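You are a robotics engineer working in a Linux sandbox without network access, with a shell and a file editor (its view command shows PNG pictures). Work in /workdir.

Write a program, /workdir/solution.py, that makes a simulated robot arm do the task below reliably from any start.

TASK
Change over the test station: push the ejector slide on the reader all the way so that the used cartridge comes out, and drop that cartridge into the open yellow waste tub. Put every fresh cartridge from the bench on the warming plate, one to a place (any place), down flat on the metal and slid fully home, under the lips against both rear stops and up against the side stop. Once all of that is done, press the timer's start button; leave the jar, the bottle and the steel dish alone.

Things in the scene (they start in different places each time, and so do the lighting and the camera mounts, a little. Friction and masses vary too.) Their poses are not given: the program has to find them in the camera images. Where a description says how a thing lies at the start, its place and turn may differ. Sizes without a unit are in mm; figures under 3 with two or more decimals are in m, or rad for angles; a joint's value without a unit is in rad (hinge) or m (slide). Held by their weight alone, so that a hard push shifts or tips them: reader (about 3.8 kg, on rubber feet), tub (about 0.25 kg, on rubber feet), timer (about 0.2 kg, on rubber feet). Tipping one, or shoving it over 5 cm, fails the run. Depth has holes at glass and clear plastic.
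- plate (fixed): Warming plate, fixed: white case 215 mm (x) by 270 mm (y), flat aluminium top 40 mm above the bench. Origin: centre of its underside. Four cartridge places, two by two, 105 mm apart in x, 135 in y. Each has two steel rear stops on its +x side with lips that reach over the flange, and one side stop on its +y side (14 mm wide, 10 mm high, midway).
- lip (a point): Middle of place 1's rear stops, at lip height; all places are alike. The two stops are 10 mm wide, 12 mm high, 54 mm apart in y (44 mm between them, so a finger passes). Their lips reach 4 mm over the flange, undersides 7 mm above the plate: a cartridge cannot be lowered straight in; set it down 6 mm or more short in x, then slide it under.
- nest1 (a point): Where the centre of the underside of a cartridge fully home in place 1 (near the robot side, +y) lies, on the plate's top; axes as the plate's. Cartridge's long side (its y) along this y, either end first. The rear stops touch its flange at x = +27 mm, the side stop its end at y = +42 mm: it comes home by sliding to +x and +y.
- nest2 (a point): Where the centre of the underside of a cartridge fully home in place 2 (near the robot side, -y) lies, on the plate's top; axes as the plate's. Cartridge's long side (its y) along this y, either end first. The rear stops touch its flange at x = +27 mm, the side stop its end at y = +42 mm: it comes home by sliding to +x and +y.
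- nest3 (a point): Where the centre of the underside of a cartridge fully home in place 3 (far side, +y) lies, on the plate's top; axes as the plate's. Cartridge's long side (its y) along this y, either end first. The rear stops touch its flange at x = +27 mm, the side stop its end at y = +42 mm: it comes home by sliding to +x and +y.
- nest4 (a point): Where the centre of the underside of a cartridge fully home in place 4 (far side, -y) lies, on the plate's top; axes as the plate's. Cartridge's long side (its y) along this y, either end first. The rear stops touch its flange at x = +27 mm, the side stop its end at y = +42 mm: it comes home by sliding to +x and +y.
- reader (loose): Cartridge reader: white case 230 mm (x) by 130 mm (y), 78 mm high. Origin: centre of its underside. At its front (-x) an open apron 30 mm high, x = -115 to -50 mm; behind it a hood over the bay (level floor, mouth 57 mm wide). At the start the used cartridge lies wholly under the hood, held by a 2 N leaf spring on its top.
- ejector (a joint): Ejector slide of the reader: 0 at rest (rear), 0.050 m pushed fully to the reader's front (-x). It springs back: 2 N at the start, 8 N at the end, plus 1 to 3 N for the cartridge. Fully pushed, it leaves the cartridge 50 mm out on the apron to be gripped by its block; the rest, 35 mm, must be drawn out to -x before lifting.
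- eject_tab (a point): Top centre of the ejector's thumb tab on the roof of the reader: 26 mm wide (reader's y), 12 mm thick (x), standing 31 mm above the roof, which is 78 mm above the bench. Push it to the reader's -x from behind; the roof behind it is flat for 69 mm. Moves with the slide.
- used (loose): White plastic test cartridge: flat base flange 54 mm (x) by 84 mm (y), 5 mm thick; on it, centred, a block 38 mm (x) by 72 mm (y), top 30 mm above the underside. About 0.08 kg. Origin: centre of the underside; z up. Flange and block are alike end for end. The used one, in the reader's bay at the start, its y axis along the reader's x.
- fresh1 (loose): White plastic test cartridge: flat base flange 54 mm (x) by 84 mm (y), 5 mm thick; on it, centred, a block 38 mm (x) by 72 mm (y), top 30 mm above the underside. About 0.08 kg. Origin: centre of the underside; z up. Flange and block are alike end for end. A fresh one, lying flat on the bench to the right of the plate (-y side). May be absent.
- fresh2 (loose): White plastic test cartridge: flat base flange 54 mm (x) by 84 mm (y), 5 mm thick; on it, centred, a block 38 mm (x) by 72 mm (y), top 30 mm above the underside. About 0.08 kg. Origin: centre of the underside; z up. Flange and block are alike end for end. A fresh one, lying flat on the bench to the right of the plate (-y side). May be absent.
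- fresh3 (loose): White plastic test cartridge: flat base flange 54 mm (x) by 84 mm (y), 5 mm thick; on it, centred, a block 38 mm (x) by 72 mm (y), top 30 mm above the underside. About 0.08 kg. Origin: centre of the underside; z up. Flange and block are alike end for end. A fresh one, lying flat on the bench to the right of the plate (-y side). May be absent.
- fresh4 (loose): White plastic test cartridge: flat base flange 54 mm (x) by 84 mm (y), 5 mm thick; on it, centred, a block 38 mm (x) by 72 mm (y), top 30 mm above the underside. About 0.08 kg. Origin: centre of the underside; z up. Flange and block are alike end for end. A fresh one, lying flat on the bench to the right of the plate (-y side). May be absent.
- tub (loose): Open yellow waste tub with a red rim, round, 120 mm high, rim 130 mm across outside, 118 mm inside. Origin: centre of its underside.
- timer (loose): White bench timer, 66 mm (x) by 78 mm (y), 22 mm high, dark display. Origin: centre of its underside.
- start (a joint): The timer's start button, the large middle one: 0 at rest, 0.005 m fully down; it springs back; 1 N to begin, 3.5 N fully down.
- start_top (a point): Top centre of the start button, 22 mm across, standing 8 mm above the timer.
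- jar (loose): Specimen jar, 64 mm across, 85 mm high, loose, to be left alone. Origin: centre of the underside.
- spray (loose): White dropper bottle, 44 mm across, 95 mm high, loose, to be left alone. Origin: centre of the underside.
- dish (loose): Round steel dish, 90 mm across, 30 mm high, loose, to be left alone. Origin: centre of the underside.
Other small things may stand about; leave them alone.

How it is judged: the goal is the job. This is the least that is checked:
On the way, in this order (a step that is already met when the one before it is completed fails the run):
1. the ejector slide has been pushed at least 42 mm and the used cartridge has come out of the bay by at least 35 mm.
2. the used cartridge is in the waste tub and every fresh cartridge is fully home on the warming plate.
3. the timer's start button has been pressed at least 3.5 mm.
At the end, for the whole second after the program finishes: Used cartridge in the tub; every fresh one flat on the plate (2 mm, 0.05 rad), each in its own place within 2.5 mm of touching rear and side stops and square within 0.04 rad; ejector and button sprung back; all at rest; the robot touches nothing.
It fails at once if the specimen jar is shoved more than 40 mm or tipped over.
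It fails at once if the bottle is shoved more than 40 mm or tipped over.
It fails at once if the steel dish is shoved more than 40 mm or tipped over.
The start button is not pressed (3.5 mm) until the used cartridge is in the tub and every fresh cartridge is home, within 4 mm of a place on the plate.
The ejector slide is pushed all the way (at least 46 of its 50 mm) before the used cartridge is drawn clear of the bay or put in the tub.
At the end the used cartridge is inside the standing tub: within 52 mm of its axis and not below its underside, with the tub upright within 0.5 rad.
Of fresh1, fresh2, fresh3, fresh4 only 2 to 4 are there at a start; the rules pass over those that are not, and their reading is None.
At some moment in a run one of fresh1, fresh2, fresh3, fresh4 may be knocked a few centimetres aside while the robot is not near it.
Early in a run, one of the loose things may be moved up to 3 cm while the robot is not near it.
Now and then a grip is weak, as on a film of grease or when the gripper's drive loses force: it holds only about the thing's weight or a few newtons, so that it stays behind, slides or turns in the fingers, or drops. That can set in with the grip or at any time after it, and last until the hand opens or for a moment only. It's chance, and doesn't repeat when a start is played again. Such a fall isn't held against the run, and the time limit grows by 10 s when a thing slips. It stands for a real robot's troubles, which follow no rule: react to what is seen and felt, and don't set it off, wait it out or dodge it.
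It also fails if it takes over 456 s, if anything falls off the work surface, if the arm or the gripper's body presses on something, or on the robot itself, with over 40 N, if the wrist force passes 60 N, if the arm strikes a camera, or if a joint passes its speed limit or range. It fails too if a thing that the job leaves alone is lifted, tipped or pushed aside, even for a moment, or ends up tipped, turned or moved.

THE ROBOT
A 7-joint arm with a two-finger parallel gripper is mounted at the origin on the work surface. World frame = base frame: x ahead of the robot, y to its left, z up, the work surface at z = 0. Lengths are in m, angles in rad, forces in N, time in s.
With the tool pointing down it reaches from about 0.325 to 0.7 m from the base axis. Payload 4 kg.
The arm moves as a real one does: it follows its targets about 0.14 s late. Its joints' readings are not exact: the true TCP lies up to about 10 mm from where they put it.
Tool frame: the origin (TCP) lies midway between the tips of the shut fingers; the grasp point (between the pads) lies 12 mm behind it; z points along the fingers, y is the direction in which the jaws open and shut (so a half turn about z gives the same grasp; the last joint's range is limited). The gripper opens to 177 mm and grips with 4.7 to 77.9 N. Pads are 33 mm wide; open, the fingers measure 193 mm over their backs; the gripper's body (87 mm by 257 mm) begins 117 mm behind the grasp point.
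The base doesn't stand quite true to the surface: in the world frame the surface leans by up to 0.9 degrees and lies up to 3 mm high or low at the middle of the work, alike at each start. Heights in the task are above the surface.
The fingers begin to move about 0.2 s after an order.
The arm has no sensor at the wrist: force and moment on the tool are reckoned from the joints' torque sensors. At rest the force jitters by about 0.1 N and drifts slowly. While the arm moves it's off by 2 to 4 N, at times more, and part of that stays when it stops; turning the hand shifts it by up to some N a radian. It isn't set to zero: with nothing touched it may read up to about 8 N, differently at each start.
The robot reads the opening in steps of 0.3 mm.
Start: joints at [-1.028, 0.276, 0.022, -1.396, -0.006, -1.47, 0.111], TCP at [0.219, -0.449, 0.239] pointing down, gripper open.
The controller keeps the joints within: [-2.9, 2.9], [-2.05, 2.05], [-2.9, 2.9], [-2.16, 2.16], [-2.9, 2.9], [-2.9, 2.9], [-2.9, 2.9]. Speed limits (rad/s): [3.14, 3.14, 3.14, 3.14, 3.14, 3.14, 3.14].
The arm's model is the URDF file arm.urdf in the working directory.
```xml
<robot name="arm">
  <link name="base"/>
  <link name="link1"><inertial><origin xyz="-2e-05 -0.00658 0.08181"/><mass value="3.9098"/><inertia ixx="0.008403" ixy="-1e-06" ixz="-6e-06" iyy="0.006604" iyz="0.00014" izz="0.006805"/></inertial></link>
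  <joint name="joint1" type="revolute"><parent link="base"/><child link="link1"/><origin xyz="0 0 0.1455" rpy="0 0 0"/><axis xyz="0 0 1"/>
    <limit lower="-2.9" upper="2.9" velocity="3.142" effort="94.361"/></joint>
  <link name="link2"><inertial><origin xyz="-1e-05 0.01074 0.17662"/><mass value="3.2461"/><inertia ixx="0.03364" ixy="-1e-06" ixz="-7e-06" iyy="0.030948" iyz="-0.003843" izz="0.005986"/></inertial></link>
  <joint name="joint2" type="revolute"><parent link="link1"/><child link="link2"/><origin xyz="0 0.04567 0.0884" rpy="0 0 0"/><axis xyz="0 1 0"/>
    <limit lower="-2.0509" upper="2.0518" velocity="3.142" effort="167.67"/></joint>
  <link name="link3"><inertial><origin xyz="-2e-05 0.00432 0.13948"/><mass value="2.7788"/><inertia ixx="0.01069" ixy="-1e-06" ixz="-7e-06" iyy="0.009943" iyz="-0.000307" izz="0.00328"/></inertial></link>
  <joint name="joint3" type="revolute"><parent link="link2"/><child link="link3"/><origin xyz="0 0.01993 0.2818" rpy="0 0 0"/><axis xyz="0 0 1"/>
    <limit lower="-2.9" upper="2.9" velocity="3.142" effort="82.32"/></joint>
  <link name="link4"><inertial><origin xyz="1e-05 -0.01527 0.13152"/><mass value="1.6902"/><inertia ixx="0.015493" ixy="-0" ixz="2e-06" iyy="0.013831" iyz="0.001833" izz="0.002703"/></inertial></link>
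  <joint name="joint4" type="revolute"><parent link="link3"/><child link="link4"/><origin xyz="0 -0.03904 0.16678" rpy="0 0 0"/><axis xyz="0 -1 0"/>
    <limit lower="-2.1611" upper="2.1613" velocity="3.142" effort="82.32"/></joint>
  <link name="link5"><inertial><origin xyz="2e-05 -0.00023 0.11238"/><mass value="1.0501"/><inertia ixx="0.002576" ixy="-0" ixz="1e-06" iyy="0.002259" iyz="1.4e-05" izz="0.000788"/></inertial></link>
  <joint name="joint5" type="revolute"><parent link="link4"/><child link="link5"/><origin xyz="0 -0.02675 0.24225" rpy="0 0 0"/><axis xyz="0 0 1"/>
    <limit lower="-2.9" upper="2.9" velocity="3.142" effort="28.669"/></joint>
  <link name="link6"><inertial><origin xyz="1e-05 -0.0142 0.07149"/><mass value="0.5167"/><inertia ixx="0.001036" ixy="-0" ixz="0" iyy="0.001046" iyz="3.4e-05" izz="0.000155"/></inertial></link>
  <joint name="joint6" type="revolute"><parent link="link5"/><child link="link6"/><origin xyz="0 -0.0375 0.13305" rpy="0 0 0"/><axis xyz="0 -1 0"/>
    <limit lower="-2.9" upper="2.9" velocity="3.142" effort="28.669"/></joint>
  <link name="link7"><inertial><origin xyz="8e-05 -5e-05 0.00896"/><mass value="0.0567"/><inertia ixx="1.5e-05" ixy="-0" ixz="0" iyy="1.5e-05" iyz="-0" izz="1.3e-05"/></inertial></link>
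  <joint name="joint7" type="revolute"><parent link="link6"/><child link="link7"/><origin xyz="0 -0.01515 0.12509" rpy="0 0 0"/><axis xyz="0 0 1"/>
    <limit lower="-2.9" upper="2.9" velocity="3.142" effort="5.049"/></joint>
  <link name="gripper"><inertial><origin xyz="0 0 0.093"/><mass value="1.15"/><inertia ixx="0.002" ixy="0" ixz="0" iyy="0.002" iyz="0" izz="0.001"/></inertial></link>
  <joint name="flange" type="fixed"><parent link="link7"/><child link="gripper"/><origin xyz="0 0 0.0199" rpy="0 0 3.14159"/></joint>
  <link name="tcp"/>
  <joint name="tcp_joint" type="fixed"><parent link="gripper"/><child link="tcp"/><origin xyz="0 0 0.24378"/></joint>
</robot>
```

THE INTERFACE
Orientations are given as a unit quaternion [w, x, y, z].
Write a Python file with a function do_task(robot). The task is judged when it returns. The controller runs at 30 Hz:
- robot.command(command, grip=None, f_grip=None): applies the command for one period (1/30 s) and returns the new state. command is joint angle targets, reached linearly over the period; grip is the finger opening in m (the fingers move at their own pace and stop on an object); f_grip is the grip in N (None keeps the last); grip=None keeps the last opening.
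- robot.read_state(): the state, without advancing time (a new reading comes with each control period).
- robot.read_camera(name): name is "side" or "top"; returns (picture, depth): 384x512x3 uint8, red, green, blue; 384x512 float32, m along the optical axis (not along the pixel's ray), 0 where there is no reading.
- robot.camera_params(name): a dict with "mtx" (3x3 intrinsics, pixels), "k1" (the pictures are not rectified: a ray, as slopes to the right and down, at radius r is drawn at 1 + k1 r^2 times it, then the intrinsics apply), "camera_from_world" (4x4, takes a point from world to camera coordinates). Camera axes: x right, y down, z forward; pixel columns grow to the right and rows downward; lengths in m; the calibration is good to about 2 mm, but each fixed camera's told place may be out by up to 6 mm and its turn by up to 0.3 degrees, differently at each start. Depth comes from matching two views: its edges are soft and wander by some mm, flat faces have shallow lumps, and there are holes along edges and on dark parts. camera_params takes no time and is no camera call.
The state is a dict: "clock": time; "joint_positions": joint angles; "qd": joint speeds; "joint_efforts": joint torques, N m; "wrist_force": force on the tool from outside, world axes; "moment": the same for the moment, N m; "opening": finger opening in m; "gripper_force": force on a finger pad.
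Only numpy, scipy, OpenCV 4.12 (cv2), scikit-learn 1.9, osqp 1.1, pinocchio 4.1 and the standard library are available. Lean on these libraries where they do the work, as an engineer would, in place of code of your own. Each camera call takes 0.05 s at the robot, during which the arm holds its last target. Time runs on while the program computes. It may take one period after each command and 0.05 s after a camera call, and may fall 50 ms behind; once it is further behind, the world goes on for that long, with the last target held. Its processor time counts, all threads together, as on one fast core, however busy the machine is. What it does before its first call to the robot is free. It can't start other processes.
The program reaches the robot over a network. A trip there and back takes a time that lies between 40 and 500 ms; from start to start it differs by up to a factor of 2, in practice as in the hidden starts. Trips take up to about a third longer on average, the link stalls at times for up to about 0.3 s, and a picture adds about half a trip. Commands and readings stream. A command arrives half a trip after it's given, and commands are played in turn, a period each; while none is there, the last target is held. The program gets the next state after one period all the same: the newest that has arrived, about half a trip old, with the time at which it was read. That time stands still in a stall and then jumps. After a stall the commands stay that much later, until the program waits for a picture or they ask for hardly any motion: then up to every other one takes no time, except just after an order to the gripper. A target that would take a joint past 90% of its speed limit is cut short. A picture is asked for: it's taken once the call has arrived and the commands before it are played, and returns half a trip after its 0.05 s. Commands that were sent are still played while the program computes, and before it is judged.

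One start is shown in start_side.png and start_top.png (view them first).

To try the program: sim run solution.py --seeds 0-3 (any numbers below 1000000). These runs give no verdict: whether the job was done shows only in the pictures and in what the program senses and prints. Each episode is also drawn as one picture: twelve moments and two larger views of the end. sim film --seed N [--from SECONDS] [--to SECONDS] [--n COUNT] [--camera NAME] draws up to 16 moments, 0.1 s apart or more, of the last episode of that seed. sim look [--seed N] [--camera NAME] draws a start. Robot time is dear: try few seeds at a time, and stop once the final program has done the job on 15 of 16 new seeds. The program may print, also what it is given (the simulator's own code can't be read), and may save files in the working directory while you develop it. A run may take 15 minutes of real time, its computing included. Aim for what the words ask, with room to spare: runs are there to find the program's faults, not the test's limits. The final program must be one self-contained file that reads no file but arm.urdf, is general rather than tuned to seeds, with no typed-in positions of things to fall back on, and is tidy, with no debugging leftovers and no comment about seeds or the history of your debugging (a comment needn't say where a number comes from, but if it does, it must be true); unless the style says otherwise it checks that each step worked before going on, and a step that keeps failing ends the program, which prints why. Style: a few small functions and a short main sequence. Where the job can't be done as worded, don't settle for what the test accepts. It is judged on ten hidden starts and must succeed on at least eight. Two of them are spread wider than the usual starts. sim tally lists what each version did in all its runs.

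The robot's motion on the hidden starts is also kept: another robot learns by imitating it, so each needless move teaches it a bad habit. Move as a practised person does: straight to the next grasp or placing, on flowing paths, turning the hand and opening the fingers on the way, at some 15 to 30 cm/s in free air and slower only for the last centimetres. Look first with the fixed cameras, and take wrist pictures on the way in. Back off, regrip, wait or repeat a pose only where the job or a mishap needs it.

View /workdir/start_side.png

View /workdir/start_top.png

```bash
cd /workdir; ls -la; sim --help; sim run --help; sim film --help; sim look --help; nproc; python -V
```

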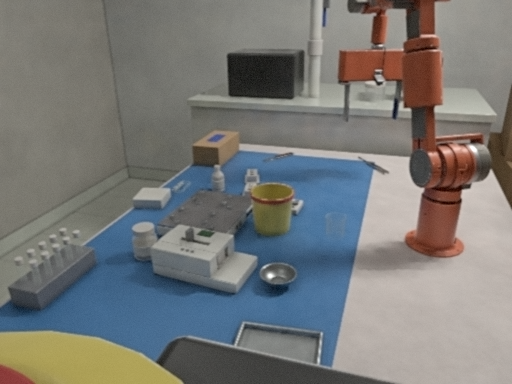

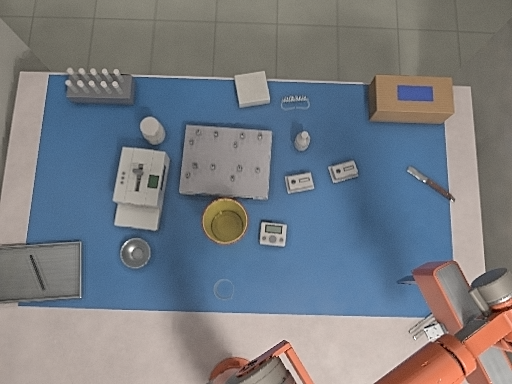

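```text
total 544
drwxr-xr-x  3 agent agent   4096 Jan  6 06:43 .
drwxr-xr-x 23 root  root    4096 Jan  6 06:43 ..
-rw-r--r--  1 agent agent   3474 Jan  1  1970 arm.urdf
drwxr-xr-x  2 agent agent   4096 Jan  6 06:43 pics
-rw-r--r--  1 agent agent 260999 Jan  1  1970 start_side.png
-rw-r--r--  1 agent agent 277356 Jan  1  1970 start_top.png
usage: sim [-h] {run,look,film,tally} ...

positional arguments:
  {run,look,film,tally}

options:
  -h, --help            show this help message and exit
usage: sim run [-h] [--seeds SEEDS] [--film] program

positional arguments:
  program

options:
  -h, --help     show this help message and exit
  --seeds SEEDS
  --film
usage: sim film [-h] [--seed SEED] [--from START] [--to STOP] [--n N]
                [--camera CAMERA]

options:
  -h, --help       show this help message and exit
  --seed SEED
  --from START
  --to STOP
  --n N
  --camera CAMERA
usage: sim look [-h] [--seed SEED] [--camera CAMERA]

options:
  -h, --help       show this help message and exit
  --seed SEED
  --camera CAMERA
4
Python 3.13.15
```

```bash
cd /workdir; mkdir -p data; cat > cap.py <<'E'
import numpy as np, pickle, time, os
def do_task(robot):
    s=robot.read_state(); print(s)
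    out={'s':s}
    for n in ('top','side'):
        out[n]=[]
        for i in range(3):
            out[n].append(robot.read_camera(n)); print(robot.read_state()['clock'])
        out[n+'_p']=robot.camera_params(n)
    print(out['top_p'],out['side_p'])
    k=len(os.listdir('data'))
    pickle.dump(out,open(f'data/c{k}.pkl','wb'))
E
time sim run cap.py --seeds 0-0; ls data pics; sim look --seed 1; sim tally
```

```text
seed 0: ran (3.68 s)
  peaks (forces smoothed over 0.04 s; joint_speed as a share of its limit): {'wrist_N': 0.12, 'joint_speed': 0.0}
  printed:
    {'clock': 0.0, 'joint_positions': array([-1.02624481,  0.2798521 ,  0.02616332, -1.39633688, -0.00397286,
           -1.46780868,  0.11131373]), 'qd': array([ 0.00258595, -0.0004553 , -0.00099065,  0.00060611,  0.00089644,
            0.00289746,  0.00108022]), 'joint_efforts': array([ -2.10449961, -24.13856824,  -2.46810149,  17.66151178,
            -2.12598123,   0.42794407,   0.18612438]), 'wrist_force': array([ 2.23068104,  2.88921246, -4.75024123]), 'moment': array([ 0.43770504, -0.15040769,  0.11262404]), 'gripper_force': 0.0, 'opening': 0.177408}
    0.2667
    0.65
    1.0833
    1.4583
    1.9
    2.2583
    {'mtx': array([[407.45409358,   0.        , 255.57378381],
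           [  0.        , 407.45409358, 196.99372436],
           [  0.        ,   0.        ,   1.        ]]), 'k1': -0.025783696473998894, 'camera_from_world': array([[-7.29694987e-03, -9.99973376e-01, -3.49000982e-05,
            -5.20442868e-02],
           [-9.80091863e-01,  7.15879651e-03, -1.98415452e-01,
             5.38810308e-01],
           [ 1.98410419e-01, -1.41362230e-03, -9.80118007e-01,
             1.12312928e+00],
           [ 0.00000000e+00,  0.00000000e+00,  0.00000000e+00,
             1.00000000e+00]])} {'mtx': array([[429.72396517,   0.        , 257.79000667],
           [  0.        , 429.72396517, 190.53562637],
           [  0.        ,   0.        ,   1.        ]]), 'k1': -0.002528971616729187, 'camera_from_world': array([[-0.94475813, -0.32763743,  0.00926241,  0.48524403],
           [-0.12603936,  0.33706409, -0.9330069 ,  0.162959  ],
           [ 0.30256596, -0.88263328, -0.35973925,  1.17967356],
           [ 0.        ,  0.        ,  0.        ,  1.        ]])}
1 run
data:
c0.pkl

pics:
picture: /workdir/pics/look_1.png
version 1, cap.py: 1 runs, on seeds 0; peak wrist force 0 N, highest fall 0 mm, largest shift of a thing to be left alone 0 mm
The program as it stands hasn't run.

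real	0m8.707s
user	0m0.028s
sys	0m0.005s
```

```bash
cd /workdir; sed -i 's/; print(s)//; s/; print(robot.read_state()\[.clock.\])//; /print(out/d' cap.py; for i in 1 2 3 4 5 6 7; do sim run cap.py --seeds $i-$i | head -1; done; ls data pics
```

View /workdir/pics/look_1.png

```text
seed 1: ran (4.88 s)
seed 2: ran (4.55 s)
seed 3: ran (4.18 s)
seed 4: ran (4.03 s)
seed 5: ran (4.28 s)
seed 6: ran (3.92 s)
seed 7: ran (4.07 s)
data:
c0.pkl
c1.pkl
c2.pkl
c3.pkl
c4.pkl
c5.pkl
c6.pkl
c7.pkl

pics:
look_1.png
```

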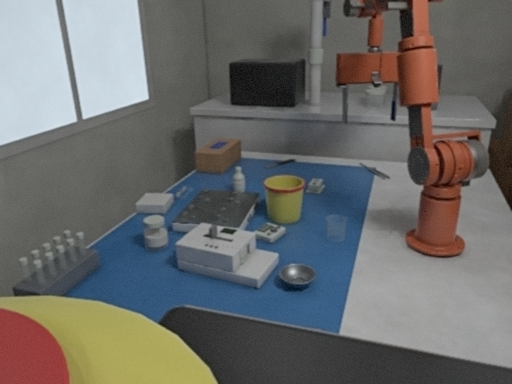

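```bash
cd /workdir; cat > util.py <<'E'
import numpy as np, pickle, cv2
def load(k): return pickle.load(open(f'data/c{k}.pkl','rb'))
def rays(p):
    u,v=np.meshgrid(np.arange(512),np.arange(384)); K=p['mtx']
    d=np.stack([(u-K[0,2])/K[0,0],(v-K[1,2])/K[1,1]],-1); x=d.copy()
    for _ in range(5): x=d/(1+p['k1']*(x**2).sum(-1,keepdims=True))
    return np.dstack([x,np.ones(u.shape)])
def cloud(p,D):
    T=np.linalg.inv(p['camera_from_world']); return (rays(p)*D[...,None])@T[:3,:3].T+T[:3,3]
E
python -c "
from util import *
ims=[];hs=[]
for k in range(8):
    d=load(k); im=d['top'][0][0]; ims.append(cv2.resize(im[60:330,60:440,::-1],None,fx=1.6,fy=1.6,interpolation=cv2.INTER_CUBIC))
    print(np.linalg.inv(d['top_p']['camera_from_world'])[:3,3],d['top_p']['mtx'][0,0],d['top_p']['k1'])
cv2.imwrite('a.png',np.vstack([np.hstack(ims[i:i+3] if i<6 else ims[6:]+[ims[0]*0]) for i in (0,3,6)]))
d=load(0)
im=np.mean([x[0] for x in d['top']],0).astype(np.uint8)
P=cloud(d['top_p'],d['top'][0][1]); z=P[...,2]
h=cv2.applyColorMap(np.clip((z+.01)/.08*255,0,255).astype(np.uint8),cv2.COLORMAP_TURBO); h[d['top'][0][1]==0]=0
c=lambda a,i:cv2.resize(a[105:280,100:380],None,fx=5,fy=5,interpolation=i)
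cv2.imwrite('b.png',np.vstack([c(im[...,::-1],cv2.INTER_CUBIC),c(h,0)]))
D=[x[1] for x in d['top']]
print(np.std((D[0]-D[1])[250:290,280:380]),np.std(z[250:290,290:380]),np.mean(z[250:290,290:380]))
I=[x[0].astype(float) for x in d['top']]
print(np.std((I[0]-I[1])[250:290,280:380]))
"
```

View /workdir/a.png

View /workdir/b.png

```text
[ 0.30486328 -0.05431245  1.20770571] 407.45409358121 -0.025783696473998894
[ 0.28718295 -0.043775    1.22863669] 407.45409358121 -0.025783696473998894
[ 0.29856776 -0.02682868  1.23406913] 407.45409358121 -0.025783696473998894
[ 0.31158958 -0.04362852  1.23505953] 407.45409358121 -0.025783696473998894
[ 0.28821094 -0.05688356  1.23201229] 407.45409358121 -0.025783696473998894
[ 0.29721002 -0.03191705  1.21980116] 407.45409358121 -0.025783696473998894
[ 0.32435589 -0.05791903  1.22239205] 407.45409358121 -0.025783696473998894
[ 0.28411211 -0.05317533  1.21261115] 407.45409358121 -0.025783696473998894
0.10488529 0.06681405076811951 0.001724897301551452
3.288446989715155
```

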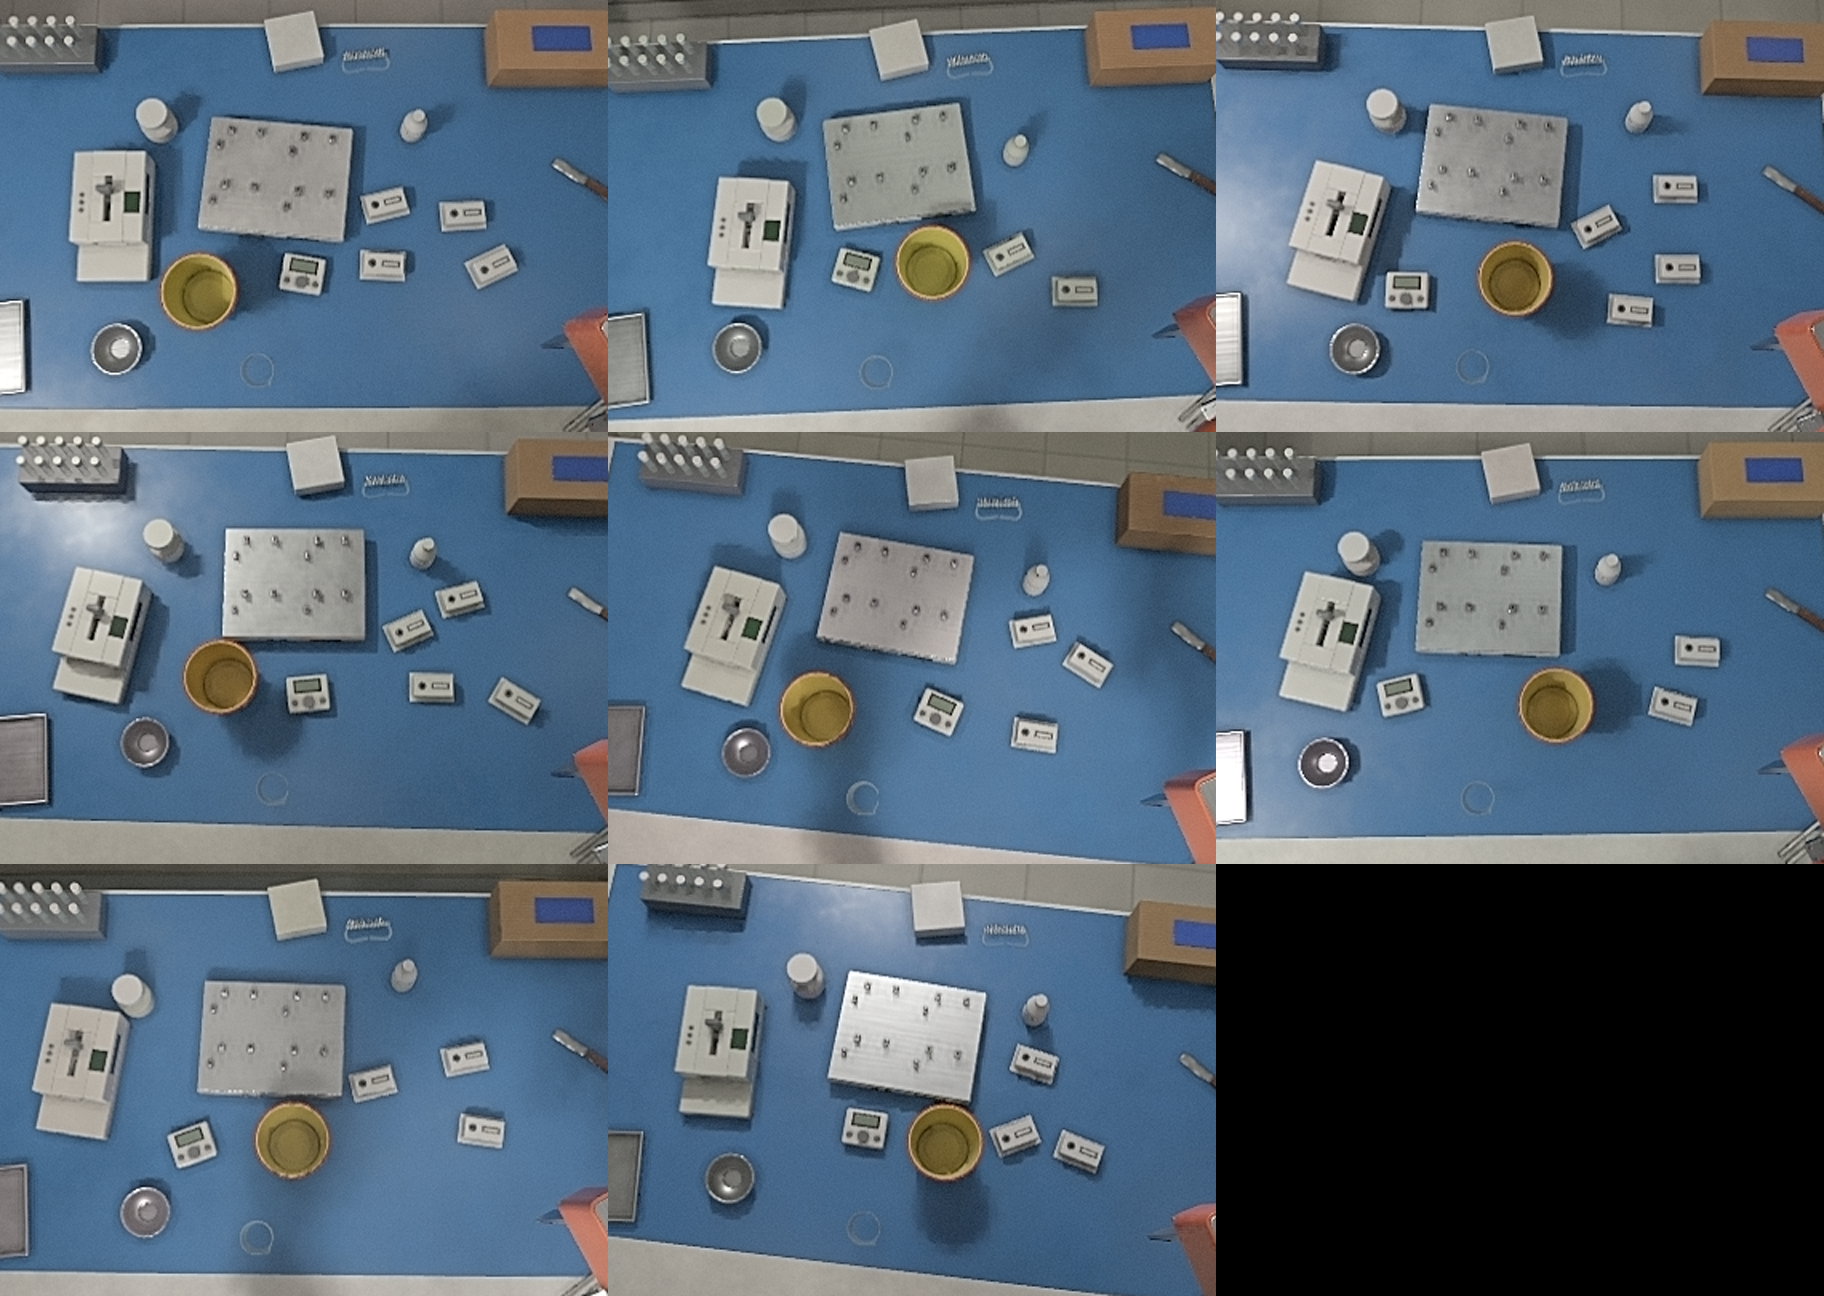

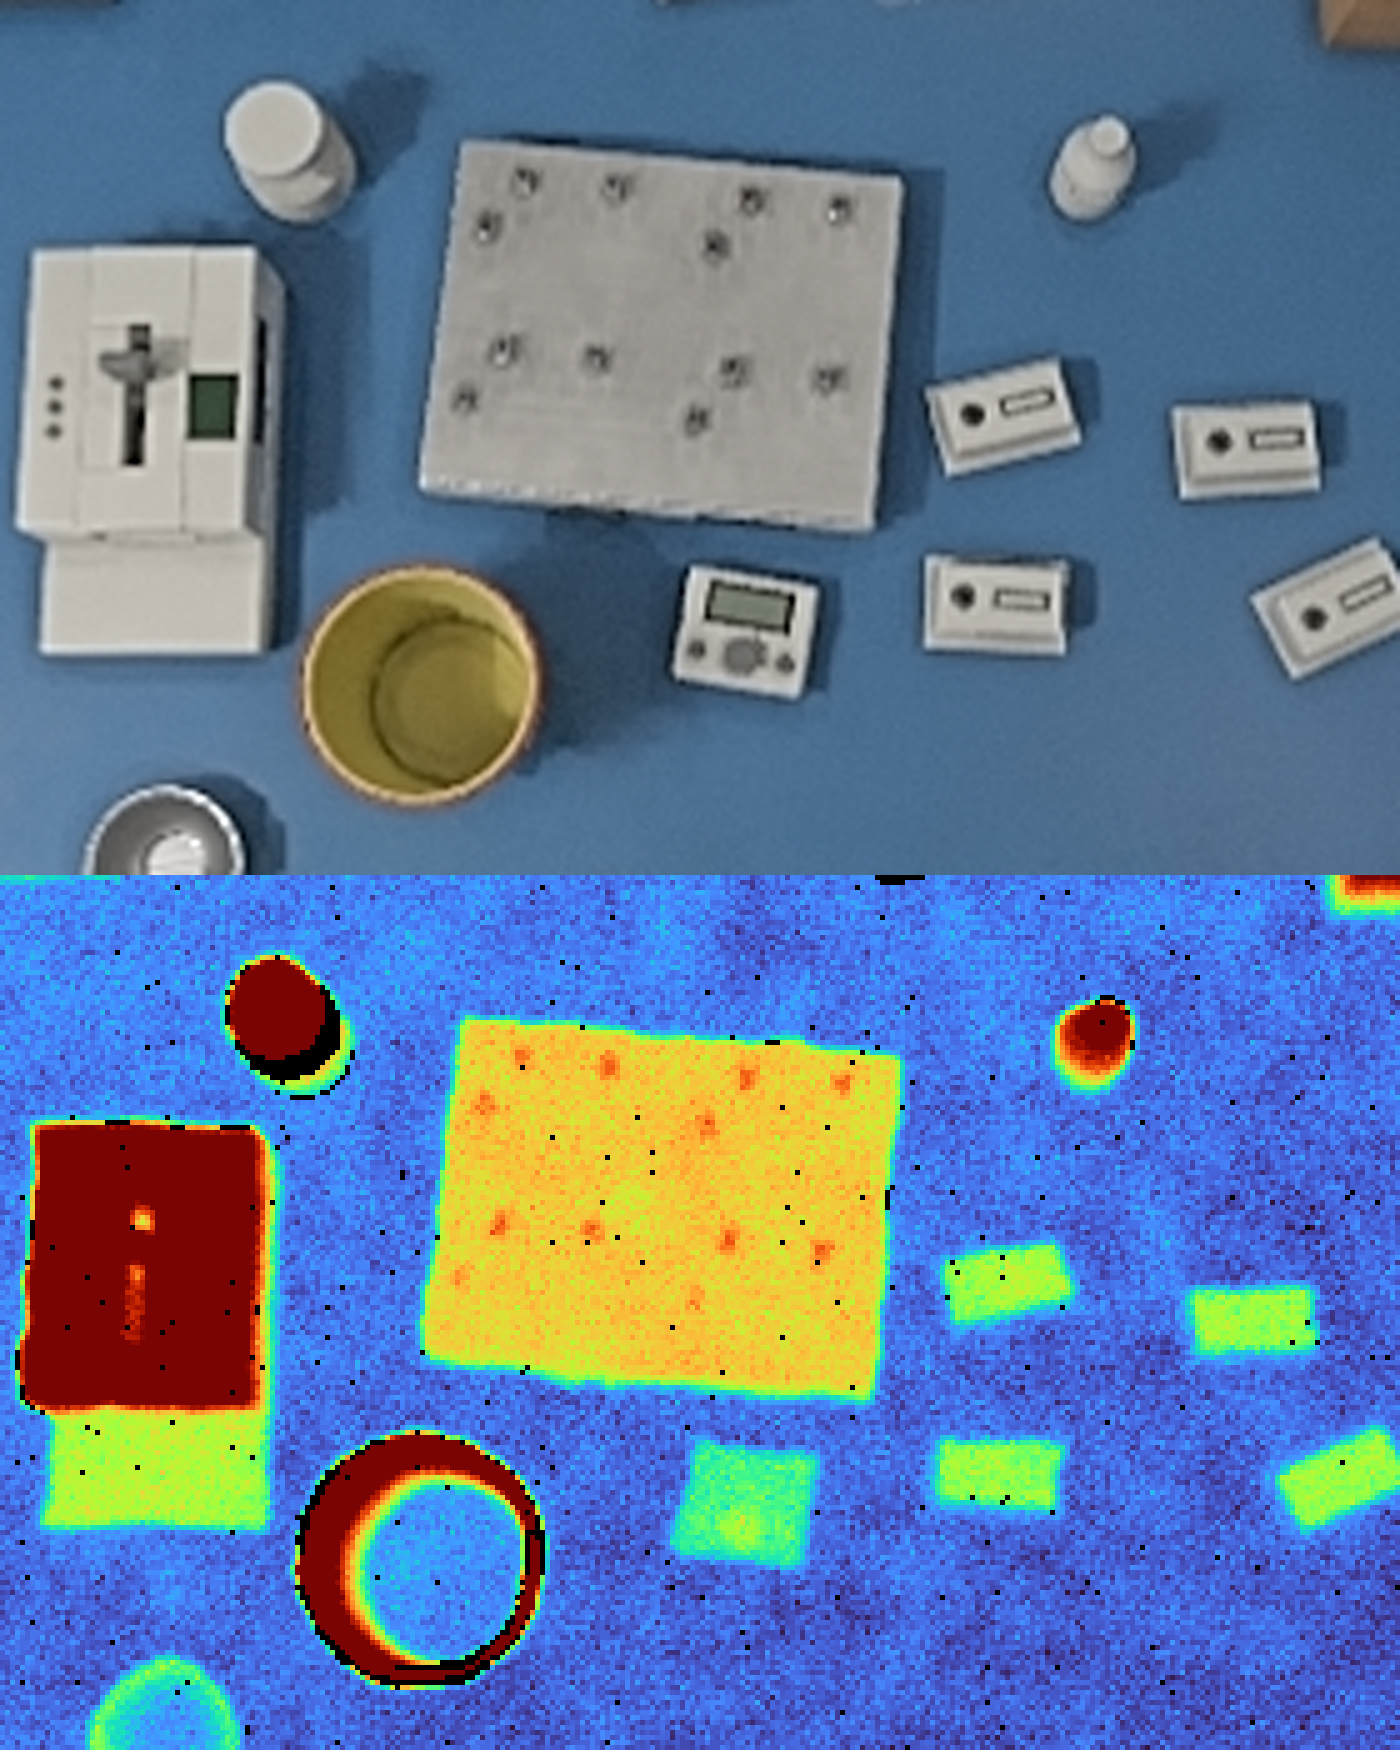

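```bash
cd /workdir; cat > probe.py <<'E'
import numpy as np, pickle, os, pinocchio as pin
M=pin.buildModelFromUrdf('arm.urdf'); Dt=M.createData(); F=M.getFrameId('tcp')
def fk(q):
    pin.framesForwardKinematics(M,Dt,q); return Dt.oMf[F].translation.copy(),Dt.oMf[F].rotation.copy()
def rot(a): c,s=np.cos(a),np.sin(a); return np.array([[-s,c,0],[c,s,0],[0,0,-1.]]).T
def ik(q,p,R):
    q=q.copy()
    for _ in range(4):
        p0,R0=fk(q); e=np.r_[p-p0,pin.log3(R@R0.T)]
        J=pin.computeFrameJacobian(M,Dt,q,F,pin.LOCAL_WORLD_ALIGNED); Ji=np.linalg.pinv(J)
        n=np.zeros(7); n[2]=-.02*q[2]
        q+=Ji@(e-J@n)+n
    return q
def do_task(robot):
    s=robot.read_state(); st={'q':s['joint_positions'].copy()}; log=[]; shots=[]
    p,R=fk(st['q']); st['p']=p; st['a']=np.arctan2(R[1,1],R[0,1]); print(p,R,st['a'])
    def step(p,a,g=None,f=None,tag=''):
        st['q']=ik(st['q'],p,rot(a)); st['p']=p; st['a']=a
        s=robot.command(st['q'],g,f); log.append(dict(s,cmd=p.copy(),qc=st['q'].copy(),p=fk(s['joint_positions'])[0],tag=tag)); return s
    def move(p,a,g=None,v=.2,tag='m'):
        p0,a0=st['p'],st['a']; p=np.array(p); n=int(30*max(np.linalg.norm(p-p0)/v,abs(a-a0)/1.,.6))
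        for i in range(1,n+1):
            u=i/n; u=u**3*(10-15*u+6*u*u); step(p0+(p-p0)*u,a0+(a-a0)*u,g,tag=tag)
    def hold(n,g=None,f=None):
        for i in range(n): step(st['p'],st['a'],g,f,'h')
    def shot():
        hold(12); shots.append({'top':robot.read_camera('top'),'side':robot.read_camera('side'),'s':robot.read_state()})
    shot()
    a0=round(st['a']/np.pi)*np.pi
    move([.45,-.25,.16],a0,.08); shot()
    move([.5,.27,.16],a0+np.pi/2,.0); shot()
    move([.42,.27,.14],a0+np.pi/2,.08); shot()
    move([.55,0,.14],a0,.04); shot()
    move([.55,0.0,.06],a0,0.0); shot()
    f0=robot.read_state()['wrist_force']
    for i in range(300):
        s=step(st['p']-[0,0,.004/30],a0,tag='d')
        if s['wrist_force'][2]-f0[2]>8: break
    hold(30); shot()
    move(st['p']+[0,0,.1],a0,.177); shot()
    pickle.dump(dict(log=log,shots=shots,top_p=robot.camera_params('top'),side_p=robot.camera_params('side')),open('data/probe%d.pkl'%len([f for f in os.listdir('data') if 'probe' in f]),'wb'))
E
python -c "
from util import *
from probe import *
np.set_printoptions(precision=4,suppress=True)
for k in range(8):
    d=load(k); print(d['s']['joint_positions']-[-1.028, 0.276, 0.022, -1.396, -0.006, -1.47, 0.111], fk(d['s']['joint_positions'])[0])
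print(fk(d['s']['joint_positions'])[1], rot(0), np.linalg.det(rot(0)))
d=load(0);P=cloud(d['top_p'],d['top'][0][1]);print(P[170,232],P[180,130],P[235,248])
"
```

```text
[ 0.0018  0.0039  0.0042 -0.0003  0.002   0.0022  0.0003] [ 0.2227 -0.4486  0.2362]
[ 0.0018  0.0039  0.0042 -0.0003  0.002   0.0022  0.0003] [ 0.2227 -0.4486  0.2362]
[ 0.0018  0.0039  0.0042 -0.0003  0.002   0.0022  0.0003] [ 0.2227 -0.4486  0.2362]
[ 0.0018  0.0039  0.0042 -0.0003  0.002   0.0022  0.0003] [ 0.2227 -0.4486  0.2362]
[ 0.0018  0.0039  0.0042 -0.0003  0.002   0.0022  0.0003] [ 0.2227 -0.4486  0.2362]
[ 0.0018  0.0039  0.0042 -0.0003  0.002   0.0022  0.0003] [ 0.2227 -0.4486  0.2362]
[ 0.0018  0.0039  0.0042 -0.0003  0.002   0.0022  0.0003] [ 0.2227 -0.4486  0.2362]
[ 0.0018  0.0039  0.0042 -0.0003  0.002   0.0022  0.0003] [ 0.2227 -0.4486  0.2362]
[[ 0.4429 -0.8966  0.0015]
 [-0.8966 -0.4429  0.0037]
 [-0.0027 -0.003  -1.    ]] [[-0.  1.  0.]
 [ 1.  0.  0.]
 [ 0.  0. -1.]] 1.0
[0.6234 0.0133 0.0402] [0.5832 0.2996 0.0882] [ 0.4314 -0.0332  0.0277]
```

```bash
cd /workdir; sed -i 's/,\.14\]/,.16]/g' probe.py; sim run probe.py --seeds 0-0; ls pics; python -c "
import pickle,numpy as np,cv2
np.set_printoptions(precision=4,suppress=True,linewidth=200)
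d=pickle.load(open('data/probe0.pkl','rb'))
S=d['shots']
cv2.imwrite('a.png',np.vstack([np.hstack([s[c][0][...,::-1] for s in S[i:i+4]]) for i in (0,4) for c in ('top','side')]))
L=d['log']
for l in L[::6]: print(l['tag'],round(l['clock'],2),l['cmd'],(l['p']-l['cmd'])*1e3,l['wrist_force'].round(1),round(l['opening'],4),round(l['gripper_force'],1))
"; python -c "import matplotlib"
```

View /workdir/a.png

```text
seed 0: ran (22.74 s)
  peaks (forces smoothed over 0.04 s; joint_speed as a share of its limit): {'wrist_N': 16.56, 'joint_speed': 0.43}
  printed:
    [ 0.22271131 -0.44857916  0.23616814] [[ 0.44288145 -0.89657891  0.00150922]
     [-0.89657623 -0.44287387  0.00371392]
     [-0.00266143 -0.00299796 -0.99999196]] -2.682788932780401
seed 0 drawn, picture: /workdir/pics/film_9_0.png
1 run
film_9_0.png
look_1.png
h 0.0 [ 0.2227 -0.4486  0.2362] [0. 0. 0.] [ 2.2  2.9 -4.8] 0.1774 0.0
h 0.12 [ 0.2227 -0.4486  0.2362] [ 0.0468 -0.011   0.0234] [ 2.6  2.6 -4.8] 0.1774 0.0
m 1.14 [ 0.2227 -0.4486  0.2362] [ 0.0957 -0.0652 -0.1205] [ 2.8  2.8 -5.4] 0.1774 0.0
m 1.32 [ 0.229  -0.4431  0.2341] [-6.2152 -5.5006  1.9367] [ 2.9  2.7 -5.1] 0.1774 0.0
m 1.51 [ 0.2547 -0.4206  0.2254] [-31.762  -27.6762  10.3694] [ 2.8  2.9 -5. ] 0.1774 0.0
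m 1.71 [ 0.3    -0.381   0.2103] [-71.595  -61.2994  22.2855] [ 0.4  2.  -5. ] 0.1509 0.0
m 1.95 [ 0.3548 -0.3332  0.1919] [-92.8438 -81.0656  30.3664] [ 2.3  3.9 -5.6] 0.1028 0.0
m 2.13 [ 0.4047 -0.2896  0.1752] [-110.3844  -95.9188   35.0071] [ 1.2  2.5 -5.5] 0.0809 0.0
m 2.34 [ 0.4376 -0.2608  0.1642] [-81.9498 -73.2749  29.6107] [ 3.8  3.4 -6.4] 0.0801 0.0
m 2.53 [ 0.4494 -0.2505  0.1602] [-47.9044 -42.6968  17.9922] [ 2.5  3.2 -4.8] 0.0799 0.0
h 2.73 [ 0.45 -0.25  0.16] [-18.2514 -13.046    5.4806] [ 3.6  2.1 -5.9] 0.0799 0.0
h 2.89 [ 0.45 -0.25  0.16] [-5.3144 -1.5467  1.3592] [ 3.9  3.1 -5.4] 0.0799 0.0
m 3.98 [ 0.45   -0.2497  0.16  ] [-0.0322 -0.3024 -0.0027] [ 2.6  2.4 -5.4] 0.0799 0.0
m 4.2 [ 0.4506 -0.2433  0.16  ] [-0.6189 -6.6502 -0.003 ] [ 2.5  2.8 -5.4] 0.0799 0.0
m 4.41 [ 0.4526 -0.2229  0.16  ] [ -2.2142 -26.0731   0.0378] [ 1.9  2.5 -6.7] 0.0706 0.0
m 4.61 [ 0.4562 -0.1851  0.16  ] [ -5.2406 -56.919   -0.8702] [ 2.   3.3 -5.6] 0.032 0.0
m 4.8 [ 0.4615 -0.1308  0.16  ] [ -8.2076 -87.4379  -0.4619] [ 2.6  2.5 -5.5] 0.0018 0.0
m 4.97 [ 0.4679 -0.0638  0.16  ] [ -11.1622 -123.2078    0.003 ] [ 2.3  2.2 -6.2] 0.0005 0.0
m 5.2 [0.475 0.01  0.16 ] [ -12.941  -141.4644    0.2045] [ 2.   2.9 -6.3] 0.0005 0.0
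m 5.4 [0.4821 0.0838 0.16  ] [ -13.2424 -149.0199    0.3158] [ 1.   2.1 -6.4] 0.0005 0.0
m 5.59 [0.4885 0.1508 0.16  ] [ -13.5999 -146.1762    0.3406] [-0.5  2.9 -5. ] 0.0005 0.0
m 5.8 [0.4938 0.2051 0.16  ] [ -12.1154 -122.8474    0.8912] [-1.5  3.2 -5.5] 0.0005 0.0
m 5.98 [0.4974 0.2429 0.16  ] [-10.3097 -98.7335   1.0226] [-1.3  4.4 -5.2] 0.0005 0.0
m 6.21 [0.4994 0.2633 0.16  ] [ -7.2007 -57.0181   1.0342] [-1.1  1.3 -5.7] 0.0005 0.0
m 6.4 [0.5    0.2697 0.16  ] [ -5.3401 -25.6015   0.9473] [-2.   2.1 -5. ] 0.0005 0.0
h 6.6 [0.5  0.27 0.16] [-2.0365 -6.8478  0.8748] [-1.7  1.3 -4.8] 0.0005 0.0
h 6.79 [0.5  0.27 0.16] [-0.5028 -0.9309  0.2358] [-3.   2.  -5.6] 0.0005 0.0
m 7.81 [0.4972 0.27   0.16  ] [ 3.0704 -0.425   0.0031] [-1.6  2.4 -6.1] 0.0005 0.0
m 8.03 [0.46 0.27 0.16] [40.5775 -1.3066 -0.0128] [-1.2  1.8 -5.4] 0.0005 0.0
m 8.23 [0.4228 0.27   0.16  ] [66.5013 -0.3632 -1.5144] [-1.2  0.9 -4.8] 0.0098 0.0
h 8.43 [0.42 0.27 0.16] [33.2594  0.5702 -0.6913] [-1.5  1.4 -5.2] 0.0469 0.0
h 8.62 [0.42 0.27 0.16] [ 4.4552  1.4987 -0.081 ] [-2.7  0.7 -5.6] 0.0779 0.0
m 9.64 [0.4203 0.2694 0.16  ] [ 0.0543  0.6272 -0.0395] [-2.   1.1 -5.2] 0.0799 0.0
m 9.84 [0.4267 0.2561 0.16  ] [-6.6386 13.9407 -0.0481] [-1.7  0.6 -4.8] 0.0799 0.0
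m 10.04 [0.4446 0.2189 0.16  ] [-24.2406  49.8437   0.0293] [-2.8  2.3 -5.3] 0.0718 0.0
m 10.21 [0.4721 0.1617 0.16  ] [-46.2861  95.3995   0.3997] [-2.3  1.9 -5.5] 0.0436 0.0
m 10.44 [0.5029 0.0979 0.16  ] [-58.7144 117.5912   0.7208] [-2.3  4.3 -5.4] 0.0401 0.0
m 10.62 [0.5292 0.0433 0.16  ] [-60.8604 123.8202   0.6558] [-1.5  3.8 -5.2] 0.0401 0.0
m 10.85 [0.5451 0.0101 0.16  ] [-41.5952  84.54     0.721 ] [ 1.1  4.  -5.5] 0.0401 0.0
m 11.03 [0.5499 0.0002 0.16  ] [-23.1983  44.2425   0.7445] [ 2.2  3.4 -5.7] 0.0401 0.0
h 11.22 [0.55 0.   0.16] [-8.6515 11.1273  0.8756] [ 3.2  1.8 -5.2] 0.0401 0.0
h 11.45 [0.55 0.   0.16] [-2.2378  0.3026  0.6489] [ 3.4  2.6 -5.5] 0.0401 0.0
m 12.46 [0.55   0.     0.1524] [-0.0962  0.0154  7.6579] [ 3.2  3.1 -5.7] 0.0401 0.0
m 12.63 [0.55   0.     0.0997] [-0.0295  0.0081 60.3118] [ 3.3  3.1 -5.4] 0.0401 0.0
m 12.86 [0.55   0.     0.0612] [ 0.6797 -0.0018 86.8802] [ 3.   1.6 -3.4] 0.029 0.0
h 13.05 [0.55 0.   0.06] [ 1.2049  0.1939 45.7984] [ 4.   2.9 -4.9] 0.0015 0.0
h 13.27 [0.55 0.   0.06] [0.0363 0.1255 7.4497] [ 2.6  1.3 -6.6] 0.0005 0.0
d 14.28 [0.55   0.     0.0595] [0.0385 0.0128 0.525 ] [ 2.7  3.1 -4.8] 0.0005 0.0
d 14.47 [0.55   0.     0.0587] [ 0.0396 -0.0043  1.3215] [ 2.8  2.8 -4.6] 0.0005 0.0
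d 14.69 [0.55   0.     0.0579] [-0.0908  0.0008  1.3034] [ 2.9  2.9 -5.6] 0.0005 0.0
d 14.85 [0.55   0.     0.0571] [-0.091  -0.0166  1.4495] [ 3.1  2.5 -5.4] 0.0005 0.0
d 15.08 [0.55   0.     0.0563] [-0.0626 -0.012   1.3743] [ 2.9  2.5 -4.9] 0.0005 0.0
d 15.28 [0.55   0.     0.0555] [-0.0155 -0.0042  1.5173] [ 2.9  2.  -4.7] 0.0005 0.0
d 15.49 [0.55   0.     0.0547] [0.0547 0.0041 1.7225] [ 2.3  1.8 -5. ] 0.0005 0.0
d 15.69 [0.55   0.     0.0539] [0.1151 0.0061 1.8571] [ 3.9  2.3 -5.3] 0.0005 0.0
d 15.85 [0.55   0.     0.0531] [0.0374 0.0041 1.8459] [ 2.8  2.5 -5.2] 0.0005 0.0
d 16.08 [0.55   0.     0.0523] [0.009  0.0009 1.6121] [ 3.2  3.5 -5.2] 0.0005 0.0
d 16.28 [0.55   0.     0.0515] [0.0033 0.0005 1.5933] [ 2.6  3.3 -4.9] 0.0005 0.0
d 16.49 [0.55   0.     0.0507] [0.0011 0.0007 1.5553] [ 3.2  3.  -5.2] 0.0005 0.0
d 16.66 [0.55   0.     0.0499] [-0.0017 -0.0014  1.6974] [ 3.   3.4 -5.3] 0.0005 0.0
d 16.88 [0.55   0.     0.0491] [0.002  0.0026 1.6209] [ 3.6  2.7 -5.2] 0.0005 0.0
d 17.09 [0.55   0.     0.0483] [-0.0058 -0.004   2.1983] [ 3.4  2.8 -0.8] 0.0005 2.0
d 17.28 [0.55   0.     0.0475] [-0.0176 -0.0036  2.8884] [3.4 2.7 2.5] 0.0005 3.9
h 17.48 [0.55   0.     0.0473] [ 0.0055 -0.0002  2.9194] [1.9 1.9 6. ] 0.0005 5.7
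h 17.65 [0.55   0.     0.0473] [0.0207 0.0003 2.8309] [0.7 1.5 8.4] 0.0005 7.3
h 17.87 [0.55   0.     0.0473] [0.0254 0.0027 2.8076] [0.2 1.9 9.5] 0.0005 7.8
h 18.07 [0.55   0.     0.0473] [ 0.0258 -0.0001  2.8044] [0.3 2.2 9.8] 0.0005 7.8
h 18.27 [0.55   0.     0.0473] [0.0305 0.0092 2.7974] [0.1 1.8 9.8] 0.0005 8.0
h 18.48 [0.55   0.     0.0473] [0.0297 0.0075 2.7921] [ 0.1  1.6 10.1] 0.0005 8.1
h 18.66 [0.55   0.     0.0473] [0.0289 0.0075 2.7888] [ 0.1  1.7 10. ] 0.0005 8.1
m 19.71 [0.55   0.     0.0608] [  0.0323   0.0043 -10.7088] [ 0.1  1.7 10.4] 0.0005 8.2
m 19.87 [0.55   0.     0.1175] [  0.0321   0.0048 -67.3719] [ 0.2  1.5 10.4] 0.0005 8.2
m 20.1 [0.55   0.     0.1472] [ -4.9216  -0.9973 -78.0879] [ 2.6  1.  -6.4] 0.0204 0.0
h 20.27 [0.55   0.     0.1473] [ -0.9918   0.0492 -35.1489] [ 3.4  1.8 -5.4] 0.0552 0.0
h 20.48 [0.55   0.     0.1473] [-1.0247  0.1736 -8.5496] [ 5.   2.8 -5.2] 0.095 0.0
Traceback (most recent call last):
  File "<string>", line 1, in <module>
    import matplotlib
ModuleNotFoundError: No module named 'matplotlib'
```

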